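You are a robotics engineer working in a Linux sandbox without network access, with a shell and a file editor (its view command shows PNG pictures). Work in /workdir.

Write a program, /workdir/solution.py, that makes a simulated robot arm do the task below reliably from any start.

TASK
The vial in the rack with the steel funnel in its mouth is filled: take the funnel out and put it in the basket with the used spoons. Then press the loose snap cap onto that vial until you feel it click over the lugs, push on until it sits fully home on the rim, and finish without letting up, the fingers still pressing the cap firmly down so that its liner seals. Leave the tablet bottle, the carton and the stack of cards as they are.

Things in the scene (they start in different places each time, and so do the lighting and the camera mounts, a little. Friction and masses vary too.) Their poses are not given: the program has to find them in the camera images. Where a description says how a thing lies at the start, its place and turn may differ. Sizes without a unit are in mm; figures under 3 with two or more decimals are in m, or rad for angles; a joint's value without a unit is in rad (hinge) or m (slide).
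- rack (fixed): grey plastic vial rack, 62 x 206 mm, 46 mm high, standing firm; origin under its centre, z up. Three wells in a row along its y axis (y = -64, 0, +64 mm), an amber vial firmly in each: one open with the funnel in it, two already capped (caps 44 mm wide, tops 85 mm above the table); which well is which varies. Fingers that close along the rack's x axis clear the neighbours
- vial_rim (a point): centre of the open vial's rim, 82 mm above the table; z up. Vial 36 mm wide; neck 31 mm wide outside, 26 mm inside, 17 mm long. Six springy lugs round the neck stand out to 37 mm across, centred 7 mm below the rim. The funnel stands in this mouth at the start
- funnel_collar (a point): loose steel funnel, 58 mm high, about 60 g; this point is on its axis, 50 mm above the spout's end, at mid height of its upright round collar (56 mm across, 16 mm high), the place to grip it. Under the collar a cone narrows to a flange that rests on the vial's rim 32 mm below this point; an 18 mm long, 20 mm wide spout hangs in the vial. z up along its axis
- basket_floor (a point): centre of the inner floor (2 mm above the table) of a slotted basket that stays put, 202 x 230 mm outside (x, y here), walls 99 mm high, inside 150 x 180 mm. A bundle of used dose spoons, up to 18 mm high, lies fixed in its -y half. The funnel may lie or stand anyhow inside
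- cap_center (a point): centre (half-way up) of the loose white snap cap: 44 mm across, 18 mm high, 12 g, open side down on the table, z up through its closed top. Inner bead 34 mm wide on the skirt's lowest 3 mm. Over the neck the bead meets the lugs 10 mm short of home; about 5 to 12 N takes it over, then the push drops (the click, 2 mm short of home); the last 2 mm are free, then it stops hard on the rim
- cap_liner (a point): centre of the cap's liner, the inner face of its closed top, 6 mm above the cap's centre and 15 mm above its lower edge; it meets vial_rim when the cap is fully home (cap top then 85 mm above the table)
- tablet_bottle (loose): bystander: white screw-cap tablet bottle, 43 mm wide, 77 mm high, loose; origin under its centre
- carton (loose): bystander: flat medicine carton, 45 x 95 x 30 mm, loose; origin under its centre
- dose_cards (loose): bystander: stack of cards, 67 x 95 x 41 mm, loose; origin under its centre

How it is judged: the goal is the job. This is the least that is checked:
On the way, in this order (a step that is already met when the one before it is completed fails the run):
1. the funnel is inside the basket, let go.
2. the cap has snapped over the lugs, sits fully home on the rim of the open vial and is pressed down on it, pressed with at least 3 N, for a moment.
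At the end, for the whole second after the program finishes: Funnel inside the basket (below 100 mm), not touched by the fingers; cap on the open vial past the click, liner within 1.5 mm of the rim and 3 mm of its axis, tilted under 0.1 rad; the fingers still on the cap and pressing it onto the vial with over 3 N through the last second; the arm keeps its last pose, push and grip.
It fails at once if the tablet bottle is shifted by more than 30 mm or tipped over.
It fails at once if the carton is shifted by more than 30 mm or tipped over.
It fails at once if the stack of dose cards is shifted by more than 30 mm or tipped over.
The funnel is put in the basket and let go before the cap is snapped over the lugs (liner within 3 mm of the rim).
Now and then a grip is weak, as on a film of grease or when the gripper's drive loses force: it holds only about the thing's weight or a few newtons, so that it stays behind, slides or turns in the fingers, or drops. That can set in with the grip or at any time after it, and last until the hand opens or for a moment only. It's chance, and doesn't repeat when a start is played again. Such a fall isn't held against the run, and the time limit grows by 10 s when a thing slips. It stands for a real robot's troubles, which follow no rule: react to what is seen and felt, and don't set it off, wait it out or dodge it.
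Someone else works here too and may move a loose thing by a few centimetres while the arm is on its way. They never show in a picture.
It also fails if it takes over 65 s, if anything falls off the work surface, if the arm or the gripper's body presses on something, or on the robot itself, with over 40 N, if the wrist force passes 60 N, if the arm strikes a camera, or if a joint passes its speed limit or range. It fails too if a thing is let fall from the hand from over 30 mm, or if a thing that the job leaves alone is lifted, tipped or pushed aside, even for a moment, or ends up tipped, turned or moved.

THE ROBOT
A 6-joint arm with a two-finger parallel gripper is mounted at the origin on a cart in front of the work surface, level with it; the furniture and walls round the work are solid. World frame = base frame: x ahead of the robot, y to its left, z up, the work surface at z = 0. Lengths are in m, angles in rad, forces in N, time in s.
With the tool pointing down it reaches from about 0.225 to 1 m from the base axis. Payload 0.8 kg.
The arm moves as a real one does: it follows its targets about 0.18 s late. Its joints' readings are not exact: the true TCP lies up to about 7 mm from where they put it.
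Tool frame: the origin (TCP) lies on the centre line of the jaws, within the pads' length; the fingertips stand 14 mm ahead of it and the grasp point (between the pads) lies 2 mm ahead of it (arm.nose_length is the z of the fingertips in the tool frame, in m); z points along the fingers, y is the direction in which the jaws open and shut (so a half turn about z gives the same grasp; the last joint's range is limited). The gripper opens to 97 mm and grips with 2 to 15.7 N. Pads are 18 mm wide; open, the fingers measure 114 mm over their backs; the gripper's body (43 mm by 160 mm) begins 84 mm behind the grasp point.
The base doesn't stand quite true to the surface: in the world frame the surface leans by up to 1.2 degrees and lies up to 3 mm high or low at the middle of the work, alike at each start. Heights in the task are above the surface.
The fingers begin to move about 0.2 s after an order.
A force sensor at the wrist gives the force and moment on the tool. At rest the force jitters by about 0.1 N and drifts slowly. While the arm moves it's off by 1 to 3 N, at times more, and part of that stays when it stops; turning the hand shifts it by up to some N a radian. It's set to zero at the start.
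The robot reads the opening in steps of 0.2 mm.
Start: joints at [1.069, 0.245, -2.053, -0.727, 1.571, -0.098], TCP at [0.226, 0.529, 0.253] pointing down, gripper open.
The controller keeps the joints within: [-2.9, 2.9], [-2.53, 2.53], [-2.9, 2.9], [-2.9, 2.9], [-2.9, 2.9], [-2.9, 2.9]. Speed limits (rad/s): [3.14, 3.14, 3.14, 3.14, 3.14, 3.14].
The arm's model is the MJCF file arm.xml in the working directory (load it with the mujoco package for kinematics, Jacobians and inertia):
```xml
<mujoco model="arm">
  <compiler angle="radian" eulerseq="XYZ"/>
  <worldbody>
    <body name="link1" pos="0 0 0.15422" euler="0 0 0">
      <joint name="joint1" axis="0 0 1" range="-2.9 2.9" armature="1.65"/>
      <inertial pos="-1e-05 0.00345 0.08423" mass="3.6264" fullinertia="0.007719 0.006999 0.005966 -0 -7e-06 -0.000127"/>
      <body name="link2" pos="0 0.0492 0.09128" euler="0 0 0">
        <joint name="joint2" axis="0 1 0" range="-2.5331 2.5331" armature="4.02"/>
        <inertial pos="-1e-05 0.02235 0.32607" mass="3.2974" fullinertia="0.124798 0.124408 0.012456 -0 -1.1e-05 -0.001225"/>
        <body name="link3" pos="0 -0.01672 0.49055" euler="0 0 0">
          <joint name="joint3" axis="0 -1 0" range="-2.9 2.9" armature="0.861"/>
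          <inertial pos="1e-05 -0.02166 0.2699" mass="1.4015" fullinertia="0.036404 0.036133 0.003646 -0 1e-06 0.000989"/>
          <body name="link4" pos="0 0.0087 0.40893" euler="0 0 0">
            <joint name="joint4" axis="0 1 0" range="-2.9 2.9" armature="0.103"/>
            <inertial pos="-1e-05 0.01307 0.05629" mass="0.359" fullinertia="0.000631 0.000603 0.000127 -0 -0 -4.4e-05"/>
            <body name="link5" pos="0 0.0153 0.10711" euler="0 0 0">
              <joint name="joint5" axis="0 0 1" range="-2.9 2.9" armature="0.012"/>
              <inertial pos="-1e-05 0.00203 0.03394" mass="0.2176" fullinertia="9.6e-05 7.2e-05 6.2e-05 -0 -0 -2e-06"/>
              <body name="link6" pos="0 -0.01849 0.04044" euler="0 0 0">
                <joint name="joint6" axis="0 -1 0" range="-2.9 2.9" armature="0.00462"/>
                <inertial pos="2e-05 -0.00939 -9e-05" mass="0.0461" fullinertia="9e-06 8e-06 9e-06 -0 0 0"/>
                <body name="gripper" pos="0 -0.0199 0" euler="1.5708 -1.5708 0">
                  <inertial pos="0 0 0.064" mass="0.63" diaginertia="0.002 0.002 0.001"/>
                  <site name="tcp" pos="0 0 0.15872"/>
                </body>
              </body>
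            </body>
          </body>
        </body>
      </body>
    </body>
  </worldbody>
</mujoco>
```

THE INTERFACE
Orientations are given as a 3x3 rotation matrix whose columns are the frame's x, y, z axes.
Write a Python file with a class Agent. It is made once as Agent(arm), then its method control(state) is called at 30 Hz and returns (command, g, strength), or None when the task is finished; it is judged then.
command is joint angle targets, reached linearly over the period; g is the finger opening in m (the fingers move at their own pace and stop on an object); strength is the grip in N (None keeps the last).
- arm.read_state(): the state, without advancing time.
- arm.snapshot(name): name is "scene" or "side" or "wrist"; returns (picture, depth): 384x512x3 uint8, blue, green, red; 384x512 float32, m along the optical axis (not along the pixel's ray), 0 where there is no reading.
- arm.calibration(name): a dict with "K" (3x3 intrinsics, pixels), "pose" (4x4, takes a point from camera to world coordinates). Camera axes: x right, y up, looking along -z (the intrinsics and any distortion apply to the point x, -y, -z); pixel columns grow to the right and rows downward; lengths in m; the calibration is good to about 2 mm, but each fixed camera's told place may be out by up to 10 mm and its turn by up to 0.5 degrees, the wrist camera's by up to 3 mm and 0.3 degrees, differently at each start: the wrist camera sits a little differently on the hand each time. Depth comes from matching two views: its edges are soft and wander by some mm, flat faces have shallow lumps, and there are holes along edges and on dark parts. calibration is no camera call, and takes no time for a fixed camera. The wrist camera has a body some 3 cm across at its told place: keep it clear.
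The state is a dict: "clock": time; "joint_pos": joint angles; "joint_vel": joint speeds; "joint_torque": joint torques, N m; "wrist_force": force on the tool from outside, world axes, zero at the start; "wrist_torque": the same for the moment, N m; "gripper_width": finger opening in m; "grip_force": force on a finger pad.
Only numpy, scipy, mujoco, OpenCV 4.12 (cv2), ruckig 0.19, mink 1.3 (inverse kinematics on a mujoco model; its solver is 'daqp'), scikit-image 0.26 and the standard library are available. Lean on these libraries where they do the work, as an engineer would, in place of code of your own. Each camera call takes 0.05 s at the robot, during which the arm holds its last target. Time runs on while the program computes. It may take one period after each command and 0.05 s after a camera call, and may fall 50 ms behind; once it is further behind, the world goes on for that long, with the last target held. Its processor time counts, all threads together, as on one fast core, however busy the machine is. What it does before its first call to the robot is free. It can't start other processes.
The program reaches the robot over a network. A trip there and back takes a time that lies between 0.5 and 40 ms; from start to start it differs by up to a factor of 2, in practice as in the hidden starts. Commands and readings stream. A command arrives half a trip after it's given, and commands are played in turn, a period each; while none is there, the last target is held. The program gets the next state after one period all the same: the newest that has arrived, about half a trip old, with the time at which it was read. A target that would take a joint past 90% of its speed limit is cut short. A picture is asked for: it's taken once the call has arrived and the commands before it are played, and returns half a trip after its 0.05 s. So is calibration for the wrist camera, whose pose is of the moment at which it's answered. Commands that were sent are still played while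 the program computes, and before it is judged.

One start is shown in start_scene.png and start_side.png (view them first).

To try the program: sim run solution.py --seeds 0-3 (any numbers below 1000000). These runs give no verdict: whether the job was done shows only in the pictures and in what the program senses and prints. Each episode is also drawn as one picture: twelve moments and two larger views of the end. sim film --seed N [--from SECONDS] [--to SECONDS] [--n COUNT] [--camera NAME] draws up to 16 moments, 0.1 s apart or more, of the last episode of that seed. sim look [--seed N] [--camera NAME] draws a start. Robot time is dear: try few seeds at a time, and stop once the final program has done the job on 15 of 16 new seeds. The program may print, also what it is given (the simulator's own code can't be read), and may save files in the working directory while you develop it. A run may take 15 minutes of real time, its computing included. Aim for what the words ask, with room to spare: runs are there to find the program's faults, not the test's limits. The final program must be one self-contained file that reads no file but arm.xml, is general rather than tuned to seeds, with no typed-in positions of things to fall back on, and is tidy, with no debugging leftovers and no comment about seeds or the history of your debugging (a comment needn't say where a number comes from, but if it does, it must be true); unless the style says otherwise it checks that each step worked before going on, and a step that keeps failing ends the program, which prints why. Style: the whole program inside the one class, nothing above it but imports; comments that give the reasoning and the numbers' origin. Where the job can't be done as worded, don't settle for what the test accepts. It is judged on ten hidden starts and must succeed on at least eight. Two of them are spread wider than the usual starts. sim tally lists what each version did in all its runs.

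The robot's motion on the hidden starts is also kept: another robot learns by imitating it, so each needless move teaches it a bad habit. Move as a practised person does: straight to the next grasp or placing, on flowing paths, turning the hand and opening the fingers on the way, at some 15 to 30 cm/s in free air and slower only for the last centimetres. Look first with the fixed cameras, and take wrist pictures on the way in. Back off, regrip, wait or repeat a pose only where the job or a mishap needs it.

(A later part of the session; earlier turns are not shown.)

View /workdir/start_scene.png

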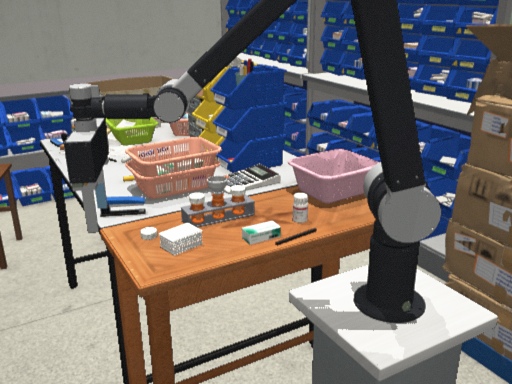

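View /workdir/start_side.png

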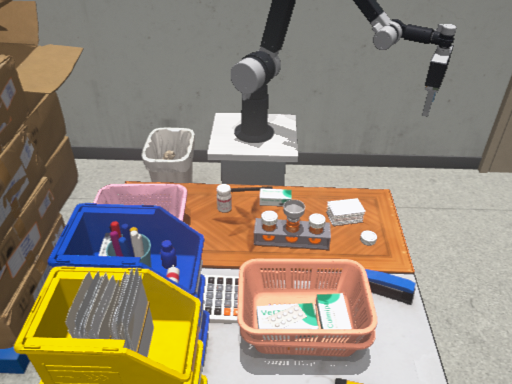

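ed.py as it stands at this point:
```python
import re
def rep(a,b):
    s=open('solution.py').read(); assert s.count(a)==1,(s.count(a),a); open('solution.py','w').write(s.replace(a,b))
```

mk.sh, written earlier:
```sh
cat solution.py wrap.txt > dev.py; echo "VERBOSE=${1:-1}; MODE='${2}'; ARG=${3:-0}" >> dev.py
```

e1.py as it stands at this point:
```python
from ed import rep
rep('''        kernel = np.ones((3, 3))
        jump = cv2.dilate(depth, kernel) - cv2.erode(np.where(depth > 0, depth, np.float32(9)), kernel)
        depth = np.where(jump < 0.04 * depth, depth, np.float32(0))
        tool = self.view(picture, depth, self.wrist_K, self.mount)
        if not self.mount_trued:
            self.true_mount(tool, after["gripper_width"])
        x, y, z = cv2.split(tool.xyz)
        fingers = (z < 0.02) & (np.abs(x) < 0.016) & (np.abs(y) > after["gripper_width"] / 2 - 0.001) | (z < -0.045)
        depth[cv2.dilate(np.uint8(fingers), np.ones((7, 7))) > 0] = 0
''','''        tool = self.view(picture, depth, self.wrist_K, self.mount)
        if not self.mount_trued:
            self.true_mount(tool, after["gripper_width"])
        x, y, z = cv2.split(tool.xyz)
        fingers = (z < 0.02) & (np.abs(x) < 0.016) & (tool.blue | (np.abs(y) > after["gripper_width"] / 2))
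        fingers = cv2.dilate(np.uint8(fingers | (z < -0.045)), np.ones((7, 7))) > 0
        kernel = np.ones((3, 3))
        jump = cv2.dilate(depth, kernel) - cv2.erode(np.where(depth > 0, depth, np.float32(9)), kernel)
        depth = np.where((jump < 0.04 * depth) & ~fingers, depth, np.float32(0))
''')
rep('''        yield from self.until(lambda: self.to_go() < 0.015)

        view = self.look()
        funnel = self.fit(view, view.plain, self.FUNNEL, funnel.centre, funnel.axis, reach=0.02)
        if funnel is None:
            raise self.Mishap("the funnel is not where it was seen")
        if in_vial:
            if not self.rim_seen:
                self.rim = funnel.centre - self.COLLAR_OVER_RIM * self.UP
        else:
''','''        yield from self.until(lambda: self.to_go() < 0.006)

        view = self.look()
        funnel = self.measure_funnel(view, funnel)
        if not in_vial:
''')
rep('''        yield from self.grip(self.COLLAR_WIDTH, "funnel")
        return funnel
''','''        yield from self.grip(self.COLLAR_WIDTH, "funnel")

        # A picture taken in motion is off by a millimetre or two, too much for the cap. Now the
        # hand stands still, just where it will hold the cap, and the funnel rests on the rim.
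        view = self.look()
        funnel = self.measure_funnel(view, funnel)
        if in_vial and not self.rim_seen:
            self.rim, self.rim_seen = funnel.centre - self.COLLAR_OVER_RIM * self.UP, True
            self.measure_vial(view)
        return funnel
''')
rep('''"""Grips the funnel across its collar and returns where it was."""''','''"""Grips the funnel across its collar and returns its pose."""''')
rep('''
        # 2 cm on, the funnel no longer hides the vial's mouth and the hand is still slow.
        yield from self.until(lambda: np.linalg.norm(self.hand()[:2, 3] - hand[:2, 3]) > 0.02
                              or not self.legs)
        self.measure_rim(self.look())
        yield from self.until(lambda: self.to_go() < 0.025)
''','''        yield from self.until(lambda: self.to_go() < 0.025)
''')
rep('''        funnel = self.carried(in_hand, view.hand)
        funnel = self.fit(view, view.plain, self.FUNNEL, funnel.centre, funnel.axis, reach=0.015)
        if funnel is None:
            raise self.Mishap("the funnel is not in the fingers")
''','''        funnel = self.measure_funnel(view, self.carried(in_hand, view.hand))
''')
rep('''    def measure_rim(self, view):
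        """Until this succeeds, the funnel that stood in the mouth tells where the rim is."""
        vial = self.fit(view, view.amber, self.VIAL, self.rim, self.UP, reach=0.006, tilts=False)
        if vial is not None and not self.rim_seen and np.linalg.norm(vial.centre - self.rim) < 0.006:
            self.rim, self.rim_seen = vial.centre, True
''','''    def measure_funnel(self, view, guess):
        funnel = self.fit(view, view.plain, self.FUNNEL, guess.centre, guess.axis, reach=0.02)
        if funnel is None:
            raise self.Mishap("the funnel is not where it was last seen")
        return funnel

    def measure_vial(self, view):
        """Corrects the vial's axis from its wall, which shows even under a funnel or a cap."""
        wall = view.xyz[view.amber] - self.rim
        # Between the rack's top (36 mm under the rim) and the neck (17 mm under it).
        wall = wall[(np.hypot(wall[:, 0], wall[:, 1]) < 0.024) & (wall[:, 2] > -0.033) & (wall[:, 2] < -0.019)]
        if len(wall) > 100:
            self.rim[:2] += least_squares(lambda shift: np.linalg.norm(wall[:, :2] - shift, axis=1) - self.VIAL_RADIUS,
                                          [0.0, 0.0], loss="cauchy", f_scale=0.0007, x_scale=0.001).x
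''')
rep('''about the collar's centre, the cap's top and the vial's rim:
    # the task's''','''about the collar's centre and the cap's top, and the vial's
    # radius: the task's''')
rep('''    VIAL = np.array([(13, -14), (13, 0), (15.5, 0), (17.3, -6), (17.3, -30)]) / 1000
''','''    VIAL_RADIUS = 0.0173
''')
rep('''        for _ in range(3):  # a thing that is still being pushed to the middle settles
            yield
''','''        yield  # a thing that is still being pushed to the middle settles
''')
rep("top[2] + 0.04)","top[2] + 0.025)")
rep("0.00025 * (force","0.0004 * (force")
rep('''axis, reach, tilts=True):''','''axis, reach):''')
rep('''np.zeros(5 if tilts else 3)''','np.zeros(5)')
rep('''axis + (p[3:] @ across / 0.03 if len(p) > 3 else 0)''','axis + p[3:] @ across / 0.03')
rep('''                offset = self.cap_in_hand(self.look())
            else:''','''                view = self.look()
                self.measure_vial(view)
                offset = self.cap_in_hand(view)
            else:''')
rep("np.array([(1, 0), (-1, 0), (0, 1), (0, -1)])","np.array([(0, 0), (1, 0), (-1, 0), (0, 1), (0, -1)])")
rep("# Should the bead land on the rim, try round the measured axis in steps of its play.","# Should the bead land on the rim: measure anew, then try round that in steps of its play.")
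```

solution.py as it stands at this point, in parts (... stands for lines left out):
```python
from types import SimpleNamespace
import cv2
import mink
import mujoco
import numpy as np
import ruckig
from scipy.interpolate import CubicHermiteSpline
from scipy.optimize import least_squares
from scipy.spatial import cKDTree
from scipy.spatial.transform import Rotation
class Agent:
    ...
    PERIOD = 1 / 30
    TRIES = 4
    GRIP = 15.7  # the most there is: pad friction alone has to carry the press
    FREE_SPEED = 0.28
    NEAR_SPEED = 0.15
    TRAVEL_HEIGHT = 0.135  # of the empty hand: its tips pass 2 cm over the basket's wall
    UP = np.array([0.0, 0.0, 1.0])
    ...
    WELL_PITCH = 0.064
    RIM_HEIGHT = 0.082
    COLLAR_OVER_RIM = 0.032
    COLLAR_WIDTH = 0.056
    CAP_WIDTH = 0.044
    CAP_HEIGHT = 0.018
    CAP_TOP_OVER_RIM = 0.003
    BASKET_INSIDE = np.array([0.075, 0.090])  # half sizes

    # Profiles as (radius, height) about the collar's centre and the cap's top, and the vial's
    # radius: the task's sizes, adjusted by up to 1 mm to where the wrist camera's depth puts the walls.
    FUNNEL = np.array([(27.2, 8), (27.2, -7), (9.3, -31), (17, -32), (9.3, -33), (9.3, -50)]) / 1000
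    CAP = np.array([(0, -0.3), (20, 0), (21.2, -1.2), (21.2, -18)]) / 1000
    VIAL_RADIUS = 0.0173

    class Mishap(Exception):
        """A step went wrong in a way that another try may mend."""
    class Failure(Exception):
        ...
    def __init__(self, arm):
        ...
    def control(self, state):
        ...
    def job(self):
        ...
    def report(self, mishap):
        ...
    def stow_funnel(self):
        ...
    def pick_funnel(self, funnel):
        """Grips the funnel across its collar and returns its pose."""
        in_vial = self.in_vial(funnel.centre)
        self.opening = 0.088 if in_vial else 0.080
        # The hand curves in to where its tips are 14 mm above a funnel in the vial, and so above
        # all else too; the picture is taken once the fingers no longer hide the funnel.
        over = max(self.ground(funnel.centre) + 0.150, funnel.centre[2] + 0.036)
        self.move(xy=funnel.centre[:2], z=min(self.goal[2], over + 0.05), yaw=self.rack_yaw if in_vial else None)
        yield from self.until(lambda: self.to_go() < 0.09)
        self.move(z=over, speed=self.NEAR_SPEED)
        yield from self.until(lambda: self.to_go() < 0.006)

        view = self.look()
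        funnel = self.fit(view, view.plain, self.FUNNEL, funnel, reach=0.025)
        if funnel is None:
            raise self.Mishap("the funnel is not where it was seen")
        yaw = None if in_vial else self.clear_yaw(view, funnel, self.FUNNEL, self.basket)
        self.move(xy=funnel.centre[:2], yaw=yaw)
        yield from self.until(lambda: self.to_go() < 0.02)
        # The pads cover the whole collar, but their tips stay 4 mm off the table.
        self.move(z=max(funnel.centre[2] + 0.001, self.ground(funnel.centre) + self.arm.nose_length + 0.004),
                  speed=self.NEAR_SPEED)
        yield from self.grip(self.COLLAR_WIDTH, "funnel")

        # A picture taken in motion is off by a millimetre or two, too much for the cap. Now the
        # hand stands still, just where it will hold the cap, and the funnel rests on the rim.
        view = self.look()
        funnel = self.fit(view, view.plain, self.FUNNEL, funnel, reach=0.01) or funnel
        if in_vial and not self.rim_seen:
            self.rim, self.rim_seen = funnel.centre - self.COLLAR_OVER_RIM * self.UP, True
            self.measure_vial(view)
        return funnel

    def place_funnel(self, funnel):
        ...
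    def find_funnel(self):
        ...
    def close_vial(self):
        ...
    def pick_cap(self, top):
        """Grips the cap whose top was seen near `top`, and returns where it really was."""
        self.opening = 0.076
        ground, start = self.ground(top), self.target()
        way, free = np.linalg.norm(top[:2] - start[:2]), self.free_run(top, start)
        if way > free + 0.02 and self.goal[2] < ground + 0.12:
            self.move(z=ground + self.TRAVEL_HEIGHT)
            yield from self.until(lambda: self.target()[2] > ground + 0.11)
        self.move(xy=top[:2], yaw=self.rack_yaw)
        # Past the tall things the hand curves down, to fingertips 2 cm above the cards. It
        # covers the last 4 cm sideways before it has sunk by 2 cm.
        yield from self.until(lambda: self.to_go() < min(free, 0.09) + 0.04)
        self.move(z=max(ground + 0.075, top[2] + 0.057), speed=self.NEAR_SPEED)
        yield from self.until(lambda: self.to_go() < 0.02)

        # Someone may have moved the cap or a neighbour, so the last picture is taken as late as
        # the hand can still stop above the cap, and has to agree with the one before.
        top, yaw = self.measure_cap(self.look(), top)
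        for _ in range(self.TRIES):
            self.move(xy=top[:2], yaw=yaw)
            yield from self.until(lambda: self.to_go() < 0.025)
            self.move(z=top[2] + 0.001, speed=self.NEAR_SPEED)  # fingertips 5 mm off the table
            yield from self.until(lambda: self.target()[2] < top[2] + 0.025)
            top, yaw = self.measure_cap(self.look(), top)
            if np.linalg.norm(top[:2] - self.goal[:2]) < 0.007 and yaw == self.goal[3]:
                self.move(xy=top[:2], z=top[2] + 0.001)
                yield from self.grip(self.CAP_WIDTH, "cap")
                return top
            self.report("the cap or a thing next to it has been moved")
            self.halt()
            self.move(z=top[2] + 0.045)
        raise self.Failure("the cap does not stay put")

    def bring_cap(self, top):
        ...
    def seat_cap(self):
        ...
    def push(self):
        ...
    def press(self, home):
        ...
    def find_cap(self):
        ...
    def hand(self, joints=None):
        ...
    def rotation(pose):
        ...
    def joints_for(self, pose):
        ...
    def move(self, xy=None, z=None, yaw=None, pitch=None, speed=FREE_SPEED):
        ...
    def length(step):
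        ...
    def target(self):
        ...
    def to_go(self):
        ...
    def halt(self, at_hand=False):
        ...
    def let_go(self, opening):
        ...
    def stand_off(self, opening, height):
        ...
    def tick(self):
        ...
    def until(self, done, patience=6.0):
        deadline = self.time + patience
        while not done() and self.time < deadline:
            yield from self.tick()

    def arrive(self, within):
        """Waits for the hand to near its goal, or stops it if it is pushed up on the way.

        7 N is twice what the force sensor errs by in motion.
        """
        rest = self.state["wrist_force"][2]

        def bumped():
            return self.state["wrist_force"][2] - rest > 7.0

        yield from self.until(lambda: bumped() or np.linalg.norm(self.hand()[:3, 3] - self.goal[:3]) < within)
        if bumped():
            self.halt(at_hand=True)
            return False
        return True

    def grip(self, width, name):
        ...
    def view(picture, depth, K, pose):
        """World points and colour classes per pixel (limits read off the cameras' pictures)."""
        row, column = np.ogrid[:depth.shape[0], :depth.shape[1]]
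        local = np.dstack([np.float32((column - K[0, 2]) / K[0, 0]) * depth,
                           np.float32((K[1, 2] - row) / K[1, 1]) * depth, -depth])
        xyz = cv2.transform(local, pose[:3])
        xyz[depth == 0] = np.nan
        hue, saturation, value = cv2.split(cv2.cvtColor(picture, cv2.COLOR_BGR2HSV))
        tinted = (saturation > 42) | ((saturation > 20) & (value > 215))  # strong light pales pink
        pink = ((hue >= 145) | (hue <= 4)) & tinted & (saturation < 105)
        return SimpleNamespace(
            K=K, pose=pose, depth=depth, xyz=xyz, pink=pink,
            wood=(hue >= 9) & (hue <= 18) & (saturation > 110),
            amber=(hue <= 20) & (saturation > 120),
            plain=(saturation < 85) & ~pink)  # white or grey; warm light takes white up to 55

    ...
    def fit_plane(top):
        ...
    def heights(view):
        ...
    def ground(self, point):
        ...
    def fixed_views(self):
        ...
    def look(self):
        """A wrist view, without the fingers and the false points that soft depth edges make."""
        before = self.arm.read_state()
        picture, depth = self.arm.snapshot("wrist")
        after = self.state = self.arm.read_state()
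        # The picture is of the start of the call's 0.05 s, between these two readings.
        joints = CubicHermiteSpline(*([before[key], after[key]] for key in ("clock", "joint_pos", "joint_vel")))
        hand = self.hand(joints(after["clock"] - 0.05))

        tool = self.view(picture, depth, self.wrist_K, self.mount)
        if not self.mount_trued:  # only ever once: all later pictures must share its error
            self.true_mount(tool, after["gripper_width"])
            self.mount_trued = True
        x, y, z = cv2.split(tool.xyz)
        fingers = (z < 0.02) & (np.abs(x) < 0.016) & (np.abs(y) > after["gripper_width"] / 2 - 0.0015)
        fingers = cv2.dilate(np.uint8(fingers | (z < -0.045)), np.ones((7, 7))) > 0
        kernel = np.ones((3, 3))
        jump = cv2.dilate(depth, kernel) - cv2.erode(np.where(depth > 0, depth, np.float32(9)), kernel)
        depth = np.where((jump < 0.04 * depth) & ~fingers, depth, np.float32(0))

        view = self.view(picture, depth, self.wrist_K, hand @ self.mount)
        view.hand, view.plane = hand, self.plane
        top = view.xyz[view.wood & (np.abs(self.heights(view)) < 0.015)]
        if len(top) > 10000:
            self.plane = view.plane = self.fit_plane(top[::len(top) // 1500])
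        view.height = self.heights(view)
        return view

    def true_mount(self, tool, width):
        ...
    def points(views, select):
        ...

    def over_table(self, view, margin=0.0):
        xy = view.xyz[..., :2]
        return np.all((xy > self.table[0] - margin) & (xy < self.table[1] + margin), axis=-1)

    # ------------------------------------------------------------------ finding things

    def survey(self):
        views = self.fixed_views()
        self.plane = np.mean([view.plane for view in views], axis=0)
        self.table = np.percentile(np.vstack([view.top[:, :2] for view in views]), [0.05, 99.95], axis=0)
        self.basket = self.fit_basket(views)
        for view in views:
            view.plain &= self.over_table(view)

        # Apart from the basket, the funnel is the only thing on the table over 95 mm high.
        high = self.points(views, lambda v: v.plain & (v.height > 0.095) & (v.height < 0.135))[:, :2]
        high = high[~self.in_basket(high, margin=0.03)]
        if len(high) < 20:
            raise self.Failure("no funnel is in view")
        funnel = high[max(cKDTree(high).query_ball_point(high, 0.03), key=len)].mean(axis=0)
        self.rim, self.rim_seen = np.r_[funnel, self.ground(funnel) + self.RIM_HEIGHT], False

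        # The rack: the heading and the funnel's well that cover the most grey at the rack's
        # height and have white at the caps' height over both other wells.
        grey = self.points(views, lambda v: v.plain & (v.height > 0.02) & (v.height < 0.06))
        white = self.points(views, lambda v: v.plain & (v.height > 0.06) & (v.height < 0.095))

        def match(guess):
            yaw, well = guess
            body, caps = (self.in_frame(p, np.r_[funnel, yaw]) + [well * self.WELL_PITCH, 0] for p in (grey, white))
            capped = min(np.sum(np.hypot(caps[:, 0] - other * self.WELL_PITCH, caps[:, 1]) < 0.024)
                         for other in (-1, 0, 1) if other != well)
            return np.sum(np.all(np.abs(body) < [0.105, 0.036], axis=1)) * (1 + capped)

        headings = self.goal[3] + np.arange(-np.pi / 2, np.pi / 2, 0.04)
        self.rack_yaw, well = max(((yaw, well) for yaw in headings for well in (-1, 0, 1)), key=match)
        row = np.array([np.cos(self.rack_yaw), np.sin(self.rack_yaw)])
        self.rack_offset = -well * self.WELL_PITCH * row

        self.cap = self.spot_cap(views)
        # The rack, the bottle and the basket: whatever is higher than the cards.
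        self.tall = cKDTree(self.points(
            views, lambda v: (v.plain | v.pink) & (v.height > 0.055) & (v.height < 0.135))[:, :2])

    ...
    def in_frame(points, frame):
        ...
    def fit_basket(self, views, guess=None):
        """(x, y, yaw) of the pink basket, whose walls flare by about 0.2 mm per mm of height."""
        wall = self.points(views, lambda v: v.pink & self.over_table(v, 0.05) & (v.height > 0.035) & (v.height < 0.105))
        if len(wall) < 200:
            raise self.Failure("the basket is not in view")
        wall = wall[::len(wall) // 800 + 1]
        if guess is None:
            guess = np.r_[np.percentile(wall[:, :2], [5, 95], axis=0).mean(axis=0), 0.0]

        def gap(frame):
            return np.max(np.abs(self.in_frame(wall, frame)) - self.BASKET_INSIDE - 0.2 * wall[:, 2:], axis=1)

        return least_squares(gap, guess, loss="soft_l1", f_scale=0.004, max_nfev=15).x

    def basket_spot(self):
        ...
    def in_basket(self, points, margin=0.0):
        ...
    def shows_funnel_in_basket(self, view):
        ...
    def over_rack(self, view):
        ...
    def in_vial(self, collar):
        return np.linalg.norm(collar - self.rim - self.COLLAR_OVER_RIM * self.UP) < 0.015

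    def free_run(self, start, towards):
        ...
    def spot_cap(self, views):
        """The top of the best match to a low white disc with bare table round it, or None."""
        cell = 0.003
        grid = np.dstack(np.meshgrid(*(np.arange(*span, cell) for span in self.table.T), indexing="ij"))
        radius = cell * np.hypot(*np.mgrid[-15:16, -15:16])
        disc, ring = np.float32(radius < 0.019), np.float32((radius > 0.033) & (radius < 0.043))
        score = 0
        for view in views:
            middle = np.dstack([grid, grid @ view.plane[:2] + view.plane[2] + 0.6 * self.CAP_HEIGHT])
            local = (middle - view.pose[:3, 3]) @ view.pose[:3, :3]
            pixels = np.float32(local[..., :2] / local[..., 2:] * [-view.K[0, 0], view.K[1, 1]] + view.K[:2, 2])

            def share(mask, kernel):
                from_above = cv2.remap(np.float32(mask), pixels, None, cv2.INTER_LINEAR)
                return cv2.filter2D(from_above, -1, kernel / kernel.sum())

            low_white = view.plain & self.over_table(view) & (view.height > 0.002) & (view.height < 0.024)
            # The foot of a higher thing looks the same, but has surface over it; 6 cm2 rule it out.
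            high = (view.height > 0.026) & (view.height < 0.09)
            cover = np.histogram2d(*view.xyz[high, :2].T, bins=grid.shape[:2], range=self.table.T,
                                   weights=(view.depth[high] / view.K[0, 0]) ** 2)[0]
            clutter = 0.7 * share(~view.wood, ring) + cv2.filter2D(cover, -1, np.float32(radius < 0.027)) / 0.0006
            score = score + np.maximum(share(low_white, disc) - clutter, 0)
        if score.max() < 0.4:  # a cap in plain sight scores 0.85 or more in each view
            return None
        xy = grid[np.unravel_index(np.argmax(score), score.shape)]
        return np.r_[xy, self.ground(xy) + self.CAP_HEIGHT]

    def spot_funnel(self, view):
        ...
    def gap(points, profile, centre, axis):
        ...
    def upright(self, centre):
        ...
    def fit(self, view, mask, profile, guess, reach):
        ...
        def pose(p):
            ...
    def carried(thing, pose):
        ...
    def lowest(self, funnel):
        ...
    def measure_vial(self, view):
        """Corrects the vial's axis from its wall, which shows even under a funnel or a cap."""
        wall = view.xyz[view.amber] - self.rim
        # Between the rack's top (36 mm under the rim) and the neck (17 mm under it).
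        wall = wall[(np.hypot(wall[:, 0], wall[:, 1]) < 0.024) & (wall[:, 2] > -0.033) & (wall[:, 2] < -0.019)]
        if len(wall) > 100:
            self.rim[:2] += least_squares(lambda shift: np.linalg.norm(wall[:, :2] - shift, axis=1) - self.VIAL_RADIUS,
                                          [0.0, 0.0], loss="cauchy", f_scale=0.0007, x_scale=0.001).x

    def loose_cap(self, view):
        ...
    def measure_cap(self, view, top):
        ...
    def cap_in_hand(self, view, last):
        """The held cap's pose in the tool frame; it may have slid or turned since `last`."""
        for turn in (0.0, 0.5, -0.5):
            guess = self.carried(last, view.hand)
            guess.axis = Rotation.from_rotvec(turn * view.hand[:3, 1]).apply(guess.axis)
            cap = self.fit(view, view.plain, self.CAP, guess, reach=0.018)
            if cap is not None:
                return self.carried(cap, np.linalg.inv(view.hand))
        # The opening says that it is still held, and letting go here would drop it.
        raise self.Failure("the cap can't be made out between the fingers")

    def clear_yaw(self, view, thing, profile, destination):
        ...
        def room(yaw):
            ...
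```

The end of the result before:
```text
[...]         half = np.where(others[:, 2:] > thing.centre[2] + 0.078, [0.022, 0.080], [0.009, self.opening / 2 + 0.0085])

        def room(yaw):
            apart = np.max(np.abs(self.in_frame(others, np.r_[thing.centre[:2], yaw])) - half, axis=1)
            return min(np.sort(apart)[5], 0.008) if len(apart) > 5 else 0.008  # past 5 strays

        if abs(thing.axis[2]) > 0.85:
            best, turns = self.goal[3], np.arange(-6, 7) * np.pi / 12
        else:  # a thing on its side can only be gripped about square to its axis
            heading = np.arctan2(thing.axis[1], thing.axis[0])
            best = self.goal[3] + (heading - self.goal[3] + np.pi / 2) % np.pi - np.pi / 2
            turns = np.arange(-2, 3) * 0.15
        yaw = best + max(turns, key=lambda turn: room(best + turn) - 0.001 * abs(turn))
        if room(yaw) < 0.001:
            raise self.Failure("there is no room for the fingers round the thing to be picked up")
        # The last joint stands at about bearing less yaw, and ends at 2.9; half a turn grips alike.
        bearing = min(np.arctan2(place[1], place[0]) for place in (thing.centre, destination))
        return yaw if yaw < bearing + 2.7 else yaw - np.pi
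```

```bash
cd /workdir; cat > e8.py <<'E'
from ed import rep
rep('''        # The opening says that it is still held, and letting go here would drop it.
        raise self.Failure("the cap can't be made out between the fingers")
''','''        if np.sum(np.linalg.norm(view.xyz - view.hand[:3, 3], axis=2) < 0.015) < 100:
            raise self.Mishap("the cap is gone from between the fingers")
        # Something is still held, and opening the fingers for another try would drop it.
        raise self.Failure("the cap can't be made out between the fingers")
''')
rep('''        return np.linalg.norm(collar - self.rim - self.COLLAR_OVER_RIM * self.UP) < 0.015
''','''        """The rim is measured at the first grip, so until then the funnel can't have left it."""
        return not self.rim_seen or np.linalg.norm(collar - self.rim - self.COLLAR_OVER_RIM * self.UP) < 0.015
''')
rep("if in_vial and not self.rim_seen:","if not self.rim_seen:")
rep("scores 0.85 or more in each view","scores about 0.85 in each view")
rep("takes white up to 55","takes white to about 50")
rep("the task's sizes, adjusted by up to 1 mm to where the wrist camera's depth puts the walls.","the task's sizes, adjusted to where the wrist camera's depth puts the walls.")
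rep("before it has sunk by 2 cm.","while it sinks by the first 3.")
rep("7 N is twice what","7 N is over twice what")
rep('''        """Corrects the vial's axis from its wall, which shows even under a funnel or a cap."""''',
'''        """Corrects the vial's axis from its wall, which shows even under a funnel or a cap.

        The funnel alone won't do: it may stand 3 mm off the axis.
        """''')
rep('''    def survey(self):
''','''    def survey(self):
        """Finds the table, the basket, the open vial, the rack and the cap with the fixed cameras."""
''')
rep('''        # The rack: the heading and the funnel's well that cover the most grey at the rack's
        # height and have white at the caps' height over both other wells.
        grey = self.points''','''        # The rack: the heading and the funnel's well that cover the most points at the rack's
        # height and have points at the caps' height over both other wells.
        grey = self.points''')
rep('''        wall = self.points(views, lambda v: v.pink & self.over_table(v, 0.05) & (v.height > 0.035) & (v.height < 0.105))''',
'''        wall = self.points(views, lambda v: v.pink & self.over_table(v, 0.05)
                           & (v.height > 0.035) & (v.height < 0.105))''')
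rep('''        if len(top) > 10000:
''','''        if len(top) > 10000:  # else too little of the table shows, and the last plane stands
''')
E
python e8.py; awk 'length>120' solution.py
sh mk.sh 1; cat >> dev.py <<'E'
A2=Agent
class Agent(A2):
    tested=False
    def grip(s,w,name):
        if name=='cap' and not s.tested: s.move(pitch=.2); s.move(z=s.goal[2]+.001); yield from s.until(lambda: not s.legs)
        yield from super().grip(w,name)
    def bring_cap(s,top):
        s.move(z=s.goal[2]+.02); yield from s.until(lambda: not s.legs); s.move(pitch=0.); s.tested=True
        yield from super().bring_cap(top)
E
sim run dev.py --seeds 29 | grep -v funnel
```

```text
seed 29: ran (18.4 s, 0.12 s of it while the program computed)
  peaks (forces smoothed over 0.04 s; joint_speed as a share of its limit): {'wrist_N': 10.74, 'joint_speed': 0.3}
  printed:
    r464_179 mount [0.8 0.3] F [-3.7 -0.4  9.9] rim [626.  201.9  79.6] True
    vial [626.  201.9  79.6] d[-2.  -0.2  0. ]
    9.78 cap [461.2 178.1  14.8] d[-3.3 -1.  -4.9] ax[  0.6   1.5 100. ] A13.9 s0.99 hand[477.2 126.2 124.4] 8ms
    10.32 cap [462.6 176.5  15.5] d[ 1.4 -1.7  0.7] ax[  0.7   1.  100. ] A14.1 s1.00 hand[462.5 178.   62.1] 8ms
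    13.21 cap [557.9 190.8 123.9] d[-0.1 -0.3 -0.4] ax[ 2.2 20.9 97.8] A13.4 s1.00 hand[558.  191.1 124.3] 8ms
    17.09 cap [626.5 202.3  82.2] d[-0.3  0.1  0. ] ax[ -0.1   1.  100. ] A13.6 s1.00 hand[626.8 202.3  82.6] 8ms
seed 29 drawn, picture: /workdir/pics/film_42_29.png
1 run
```

```bash
cd /workdir; sim run solution.py --seeds 100-107
```

```text
seed 100: ran (18.6 s, 0.12 s of it while the program computed)
  peaks (forces smoothed over 0.04 s; joint_speed as a share of its limit): {'wrist_N': 11.18, 'joint_speed': 0.2}
seed 101: ran (17.27 s, 0.12 s of it while the program computed)
  peaks (forces smoothed over 0.04 s; joint_speed as a share of its limit): {'wrist_N': 13.1, 'joint_speed': 0.25}
seed 102: ran (18.59 s, 0.11 s of it while the program computed)
  peaks (forces smoothed over 0.04 s; joint_speed as a share of its limit): {'wrist_N': 14.07, 'joint_speed': 0.23}; upsets: ['cap was moved 26 mm at 9.7 s']
seed 103: ran (16.8 s, 0.12 s of it while the program computed)
  peaks (forces smoothed over 0.04 s; joint_speed as a share of its limit): {'wrist_N': 14.85, 'joint_speed': 0.33}; upsets: ['cap was moved 18 mm at 2.8 s']
seed 104: ran (17.76 s, 0.12 s of it while the program computed)
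  peaks (forces smoothed over 0.04 s; joint_speed as a share of its limit): {'wrist_N': 13.7, 'joint_speed': 0.23}
seed 105: ran (18.07 s, 0.12 s of it while the program computed)
  peaks (forces smoothed over 0.04 s; joint_speed as a share of its limit): {'wrist_N': 10.82, 'joint_speed': 0.25}; upsets: ['cap was moved 29 mm at 9.5 s']
seed 106: ran (18.07 s, 0.12 s of it while the program computed)
  peaks (forces smoothed over 0.04 s; joint_speed as a share of its limit): {'wrist_N': 13.02, 'joint_speed': 0.23}
seed 107: ran (16.86 s, 0.11 s of it while the program computed)
  peaks (forces smoothed over 0.04 s; joint_speed as a share of its limit): {'wrist_N': 10.67, 'joint_speed': 0.26}
seed 100 drawn, picture: /workdir/pics/film_50_100.png
seed 101 drawn, picture: /workdir/pics/film_50_101.png
seed 102 drawn, picture: /workdir/pics/film_50_102.png
seed 103 drawn, picture: /workdir/pics/film_50_103.png
seed 104 drawn, picture: /workdir/pics/film_50_104.png
seed 105 drawn, picture: /workdir/pics/film_50_105.png
seed 106 drawn, picture: /workdir/pics/film_50_106.png
seed 107 drawn, picture: /workdir/pics/film_50_107.png
8 run
```

```bash
cd /workdir; sim run solution.py --seeds 108-115 | grep -v drawn; sim tally | tail -4; python - <<'E'
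import cv2,glob,numpy as np
for k,r in enumerate([range(100,108),range(108,116)]):
    t=[cv2.putText(cv2.resize(cv2.imread(sorted(glob.glob(f'pics/film_*_{s}.png'))[-1])[675:],None,fx=.83,fy=.83),str(s),(5,50),0,1,(0,255,0),2) for s in r]
    cv2.imwrite(f'pics/end{k}.png',np.vstack([np.hstack(t[i:i+2]) for i in range(0,8,2)]))
E
```

View /workdir/pics/end0.png

View /workdir/pics/end1.png

```text
seed 108: ran (17.03 s, 0.12 s of it while the program computed)
  peaks (forces smoothed over 0.04 s; joint_speed as a share of its limit): {'wrist_N': 13.07, 'joint_speed': 0.21}; upsets: ['cap was moved 27 mm at 1.5 s']
seed 109: ran (18.47 s, 0.12 s of it while the program computed)
  peaks (forces smoothed over 0.04 s; joint_speed as a share of its limit): {'wrist_N': 11.67, 'joint_speed': 0.26}
seed 110: ran (17.81 s, 0.12 s of it while the program computed)
  peaks (forces smoothed over 0.04 s; joint_speed as a share of its limit): {'wrist_N': 11.45, 'joint_speed': 0.24}
seed 111: ran (20.35 s, 0.12 s of it while the program computed)
  peaks (forces smoothed over 0.04 s; joint_speed as a share of its limit): {'wrist_N': 13.62, 'joint_speed': 0.27}
  printed:
    11.6 s: the fingers have lost their hold.
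seed 112: ran (16.4 s, 0.12 s of it while the program computed)
  peaks (forces smoothed over 0.04 s; joint_speed as a share of its limit): {'wrist_N': 11.43, 'joint_speed': 0.21}
seed 113: ran (20.02 s, 0.11 s of it while the program computed)
  peaks (forces smoothed over 0.04 s; joint_speed as a share of its limit): {'wrist_N': 11.78, 'joint_speed': 0.25}
  printed:
    14.5 s: the cap does not go over the neck.
seed 114: ran (17.01 s, 0.12 s of it while the program computed)
  peaks (forces smoothed over 0.04 s; joint_speed as a share of its limit): {'wrist_N': 10.8, 'joint_speed': 0.26}
seed 115: ran (18.97 s, 0.12 s of it while the program computed)
  peaks (forces smoothed over 0.04 s; joint_speed as a share of its limit): {'wrist_N': 20.24, 'joint_speed': 0.28}
8 run
version 11, dev.py: 1 runs, on seeds 27; peak wrist force 16 N, highest fall 35 mm, largest shift of a thing to be left alone 0 mm
version 12, dev.py: 1 runs, on seeds 28; peak wrist force 11 N, highest fall 46 mm, largest shift of a thing to be left alone 0 mm
version 13, dev.py: 1 runs, on seeds 29; peak wrist force 11 N, highest fall 0 mm, largest shift of a thing to be left alone 0 mm
version 14, solution.py as it stands: 16 runs, on seeds 100-115; peak wrist force 20 N, highest fall 1 mm, largest shift of a thing to be left alone 0 mm
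```

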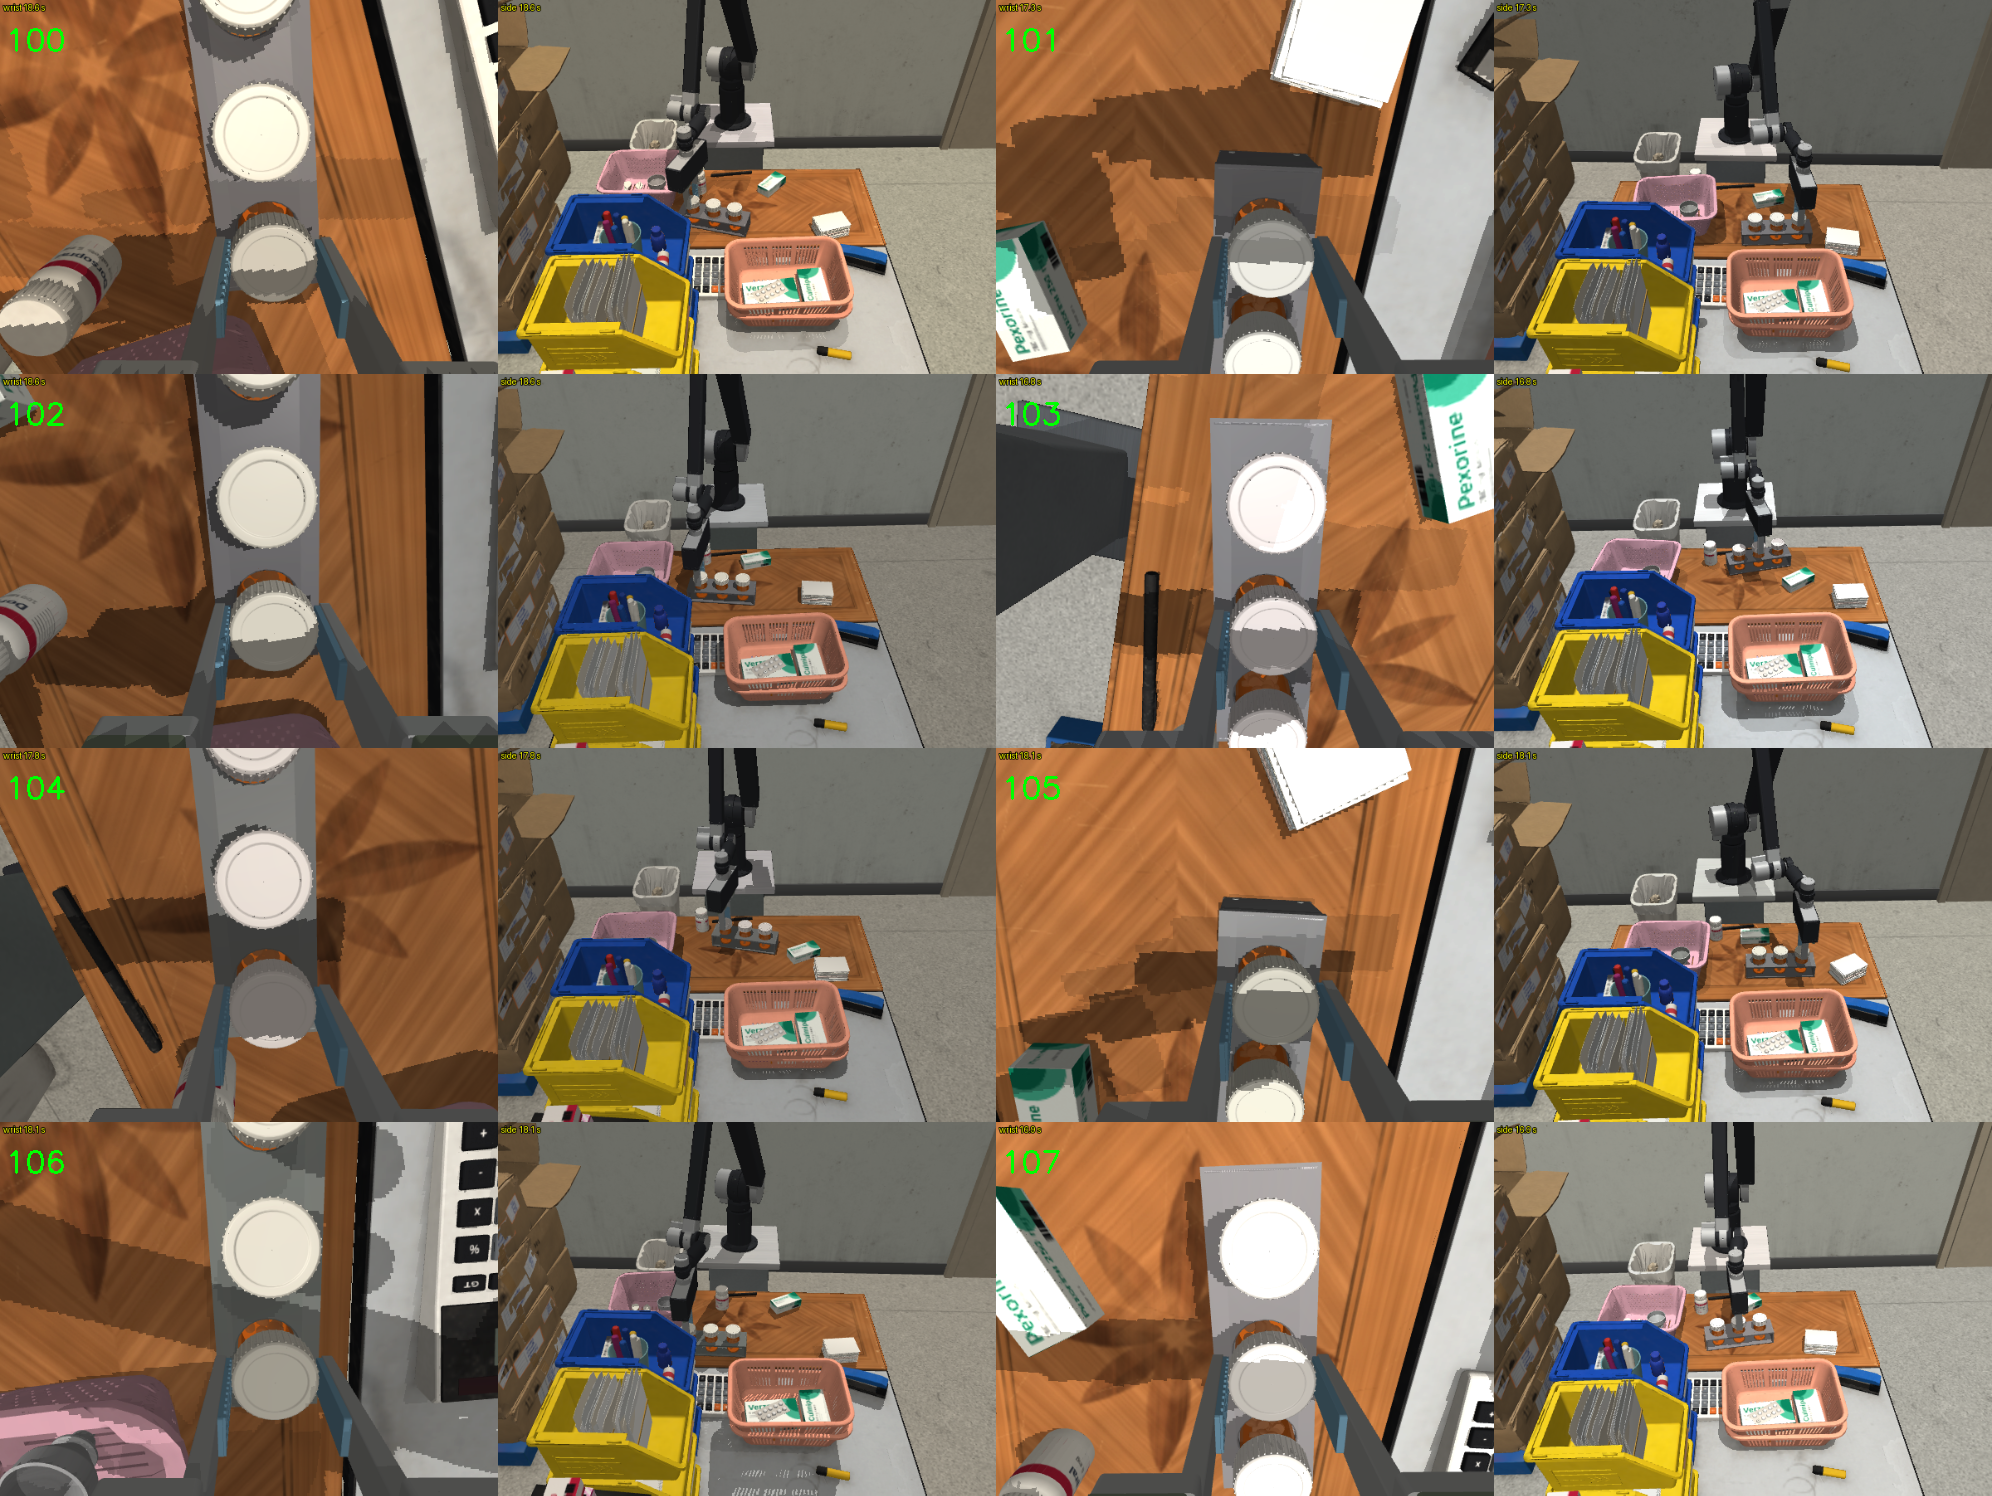

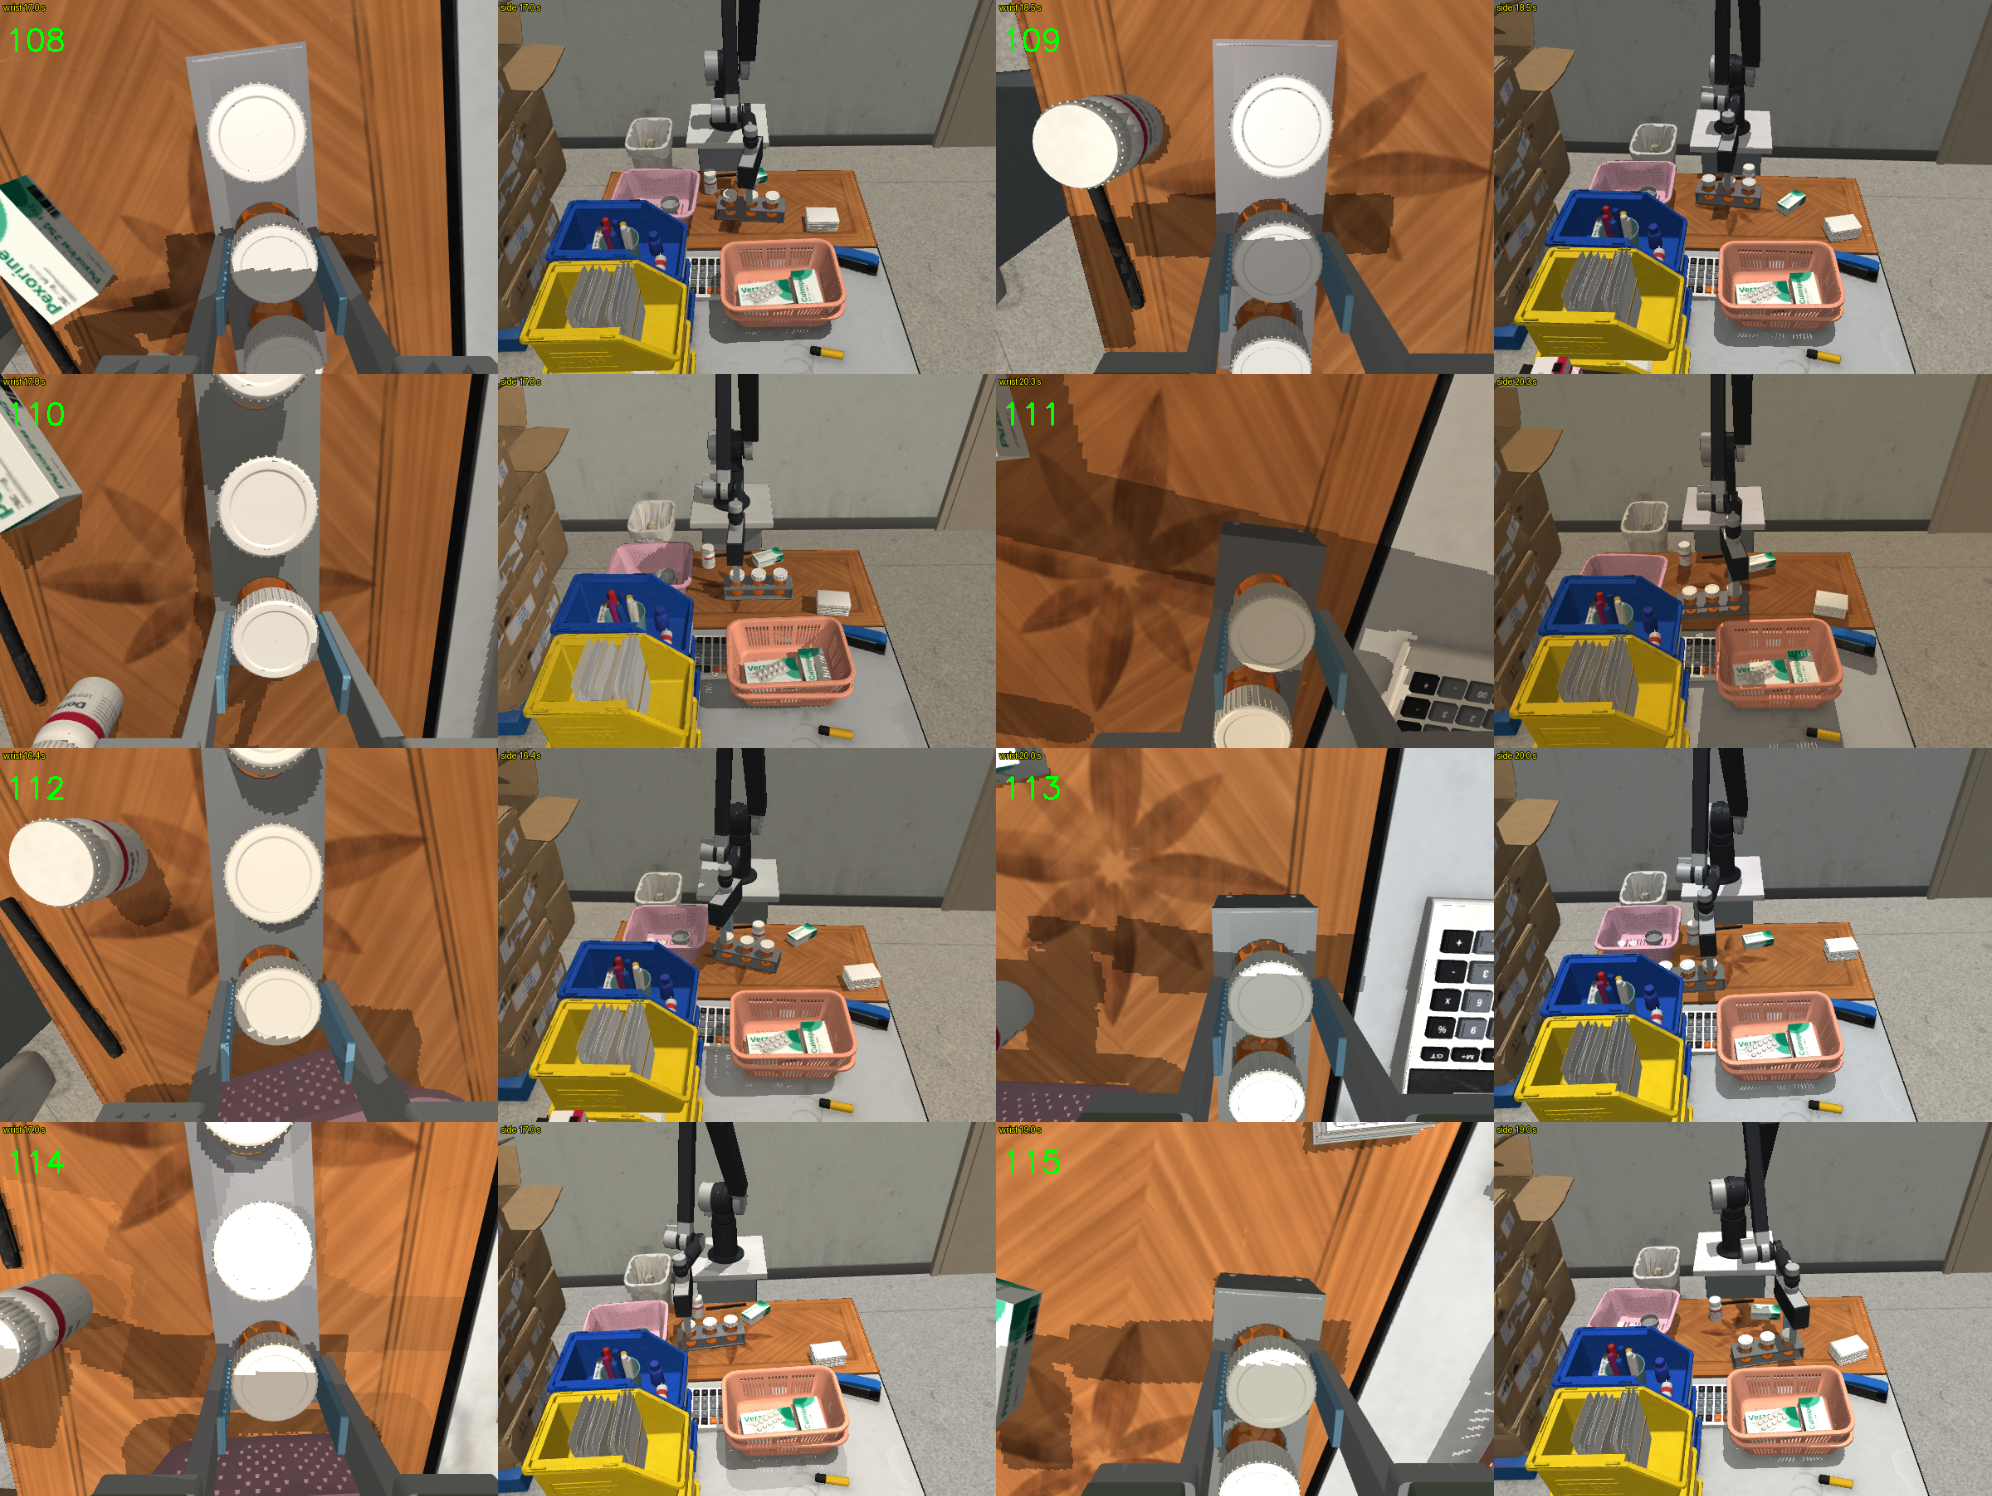

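```bash
cd /workdir; sim tally; mkdir -p scratch; mv data v*.py e*.py base.py cap.py dev.py lib.py plot.py show.py wrap.txt mk.sh L.npy scratch/; rm -rf __pycache__; grep -niE "seed|dbg|debug|todo" solution.py; ls
```

```text
versions 1-2: 9 runs
version 3, dev.py: 3 runs, on seeds 0-2; peak wrist force 20 N, highest fall 0 mm, largest shift of a thing to be left alone 0 mm
version 4, dev.py: 6 runs, on seeds 1-6; peak wrist force 15 N, highest fall 0 mm, largest shift of a thing to be left alone 0 mm
version 5, dev.py: 12 runs, on seeds 7-18; peak wrist force 17 N, highest fall 11 mm, largest shift of a thing to be left alone 0 mm
version 6, dev.py: 2 runs, on seeds 8,15; peak wrist force 15 N, highest fall 0 mm, largest shift of a thing to be left alone 0 mm
version 7, dev.py: 1 runs, on seeds 20; peak wrist force 15 N, highest fall 0 mm, largest shift of a thing to be left alone 0 mm
version 8, dev.py: 1 runs, on seeds 21; peak wrist force 13 N, highest fall 1 mm, largest shift of a thing to be left alone 0 mm
version 9, dev.py: 3 runs, on seeds 22-24; peak wrist force 11 N, highest fall 59 mm, largest shift of a thing to be left alone 0 mm
version 10, dev.py: 2 runs, on seeds 25-26; peak wrist force 11 N, highest fall 65 mm, largest shift of a thing to be left alone 1 mm
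version 11, dev.py: 1 runs, on seeds 27; peak wrist force 16 N, highest fall 35 mm, largest shift of a thing to be left alone 0 mm
version 12, dev.py: 1 runs, on seeds 28; peak wrist force 11 N, highest fall 46 mm, largest shift of a thing to be left alone 0 mm
version 13, dev.py: 1 runs, on seeds 29; peak wrist force 11 N, highest fall 0 mm, largest shift of a thing to be left alone 0 mm
version 14, solution.py as it stands: 16 runs, on seeds 100-115; peak wrist force 20 N, highest fall 1 mm, largest shift of a thing to be left alone 0 mm
arm.xml
pics
scratch
solution.py
start_scene.png
start_side.png
```

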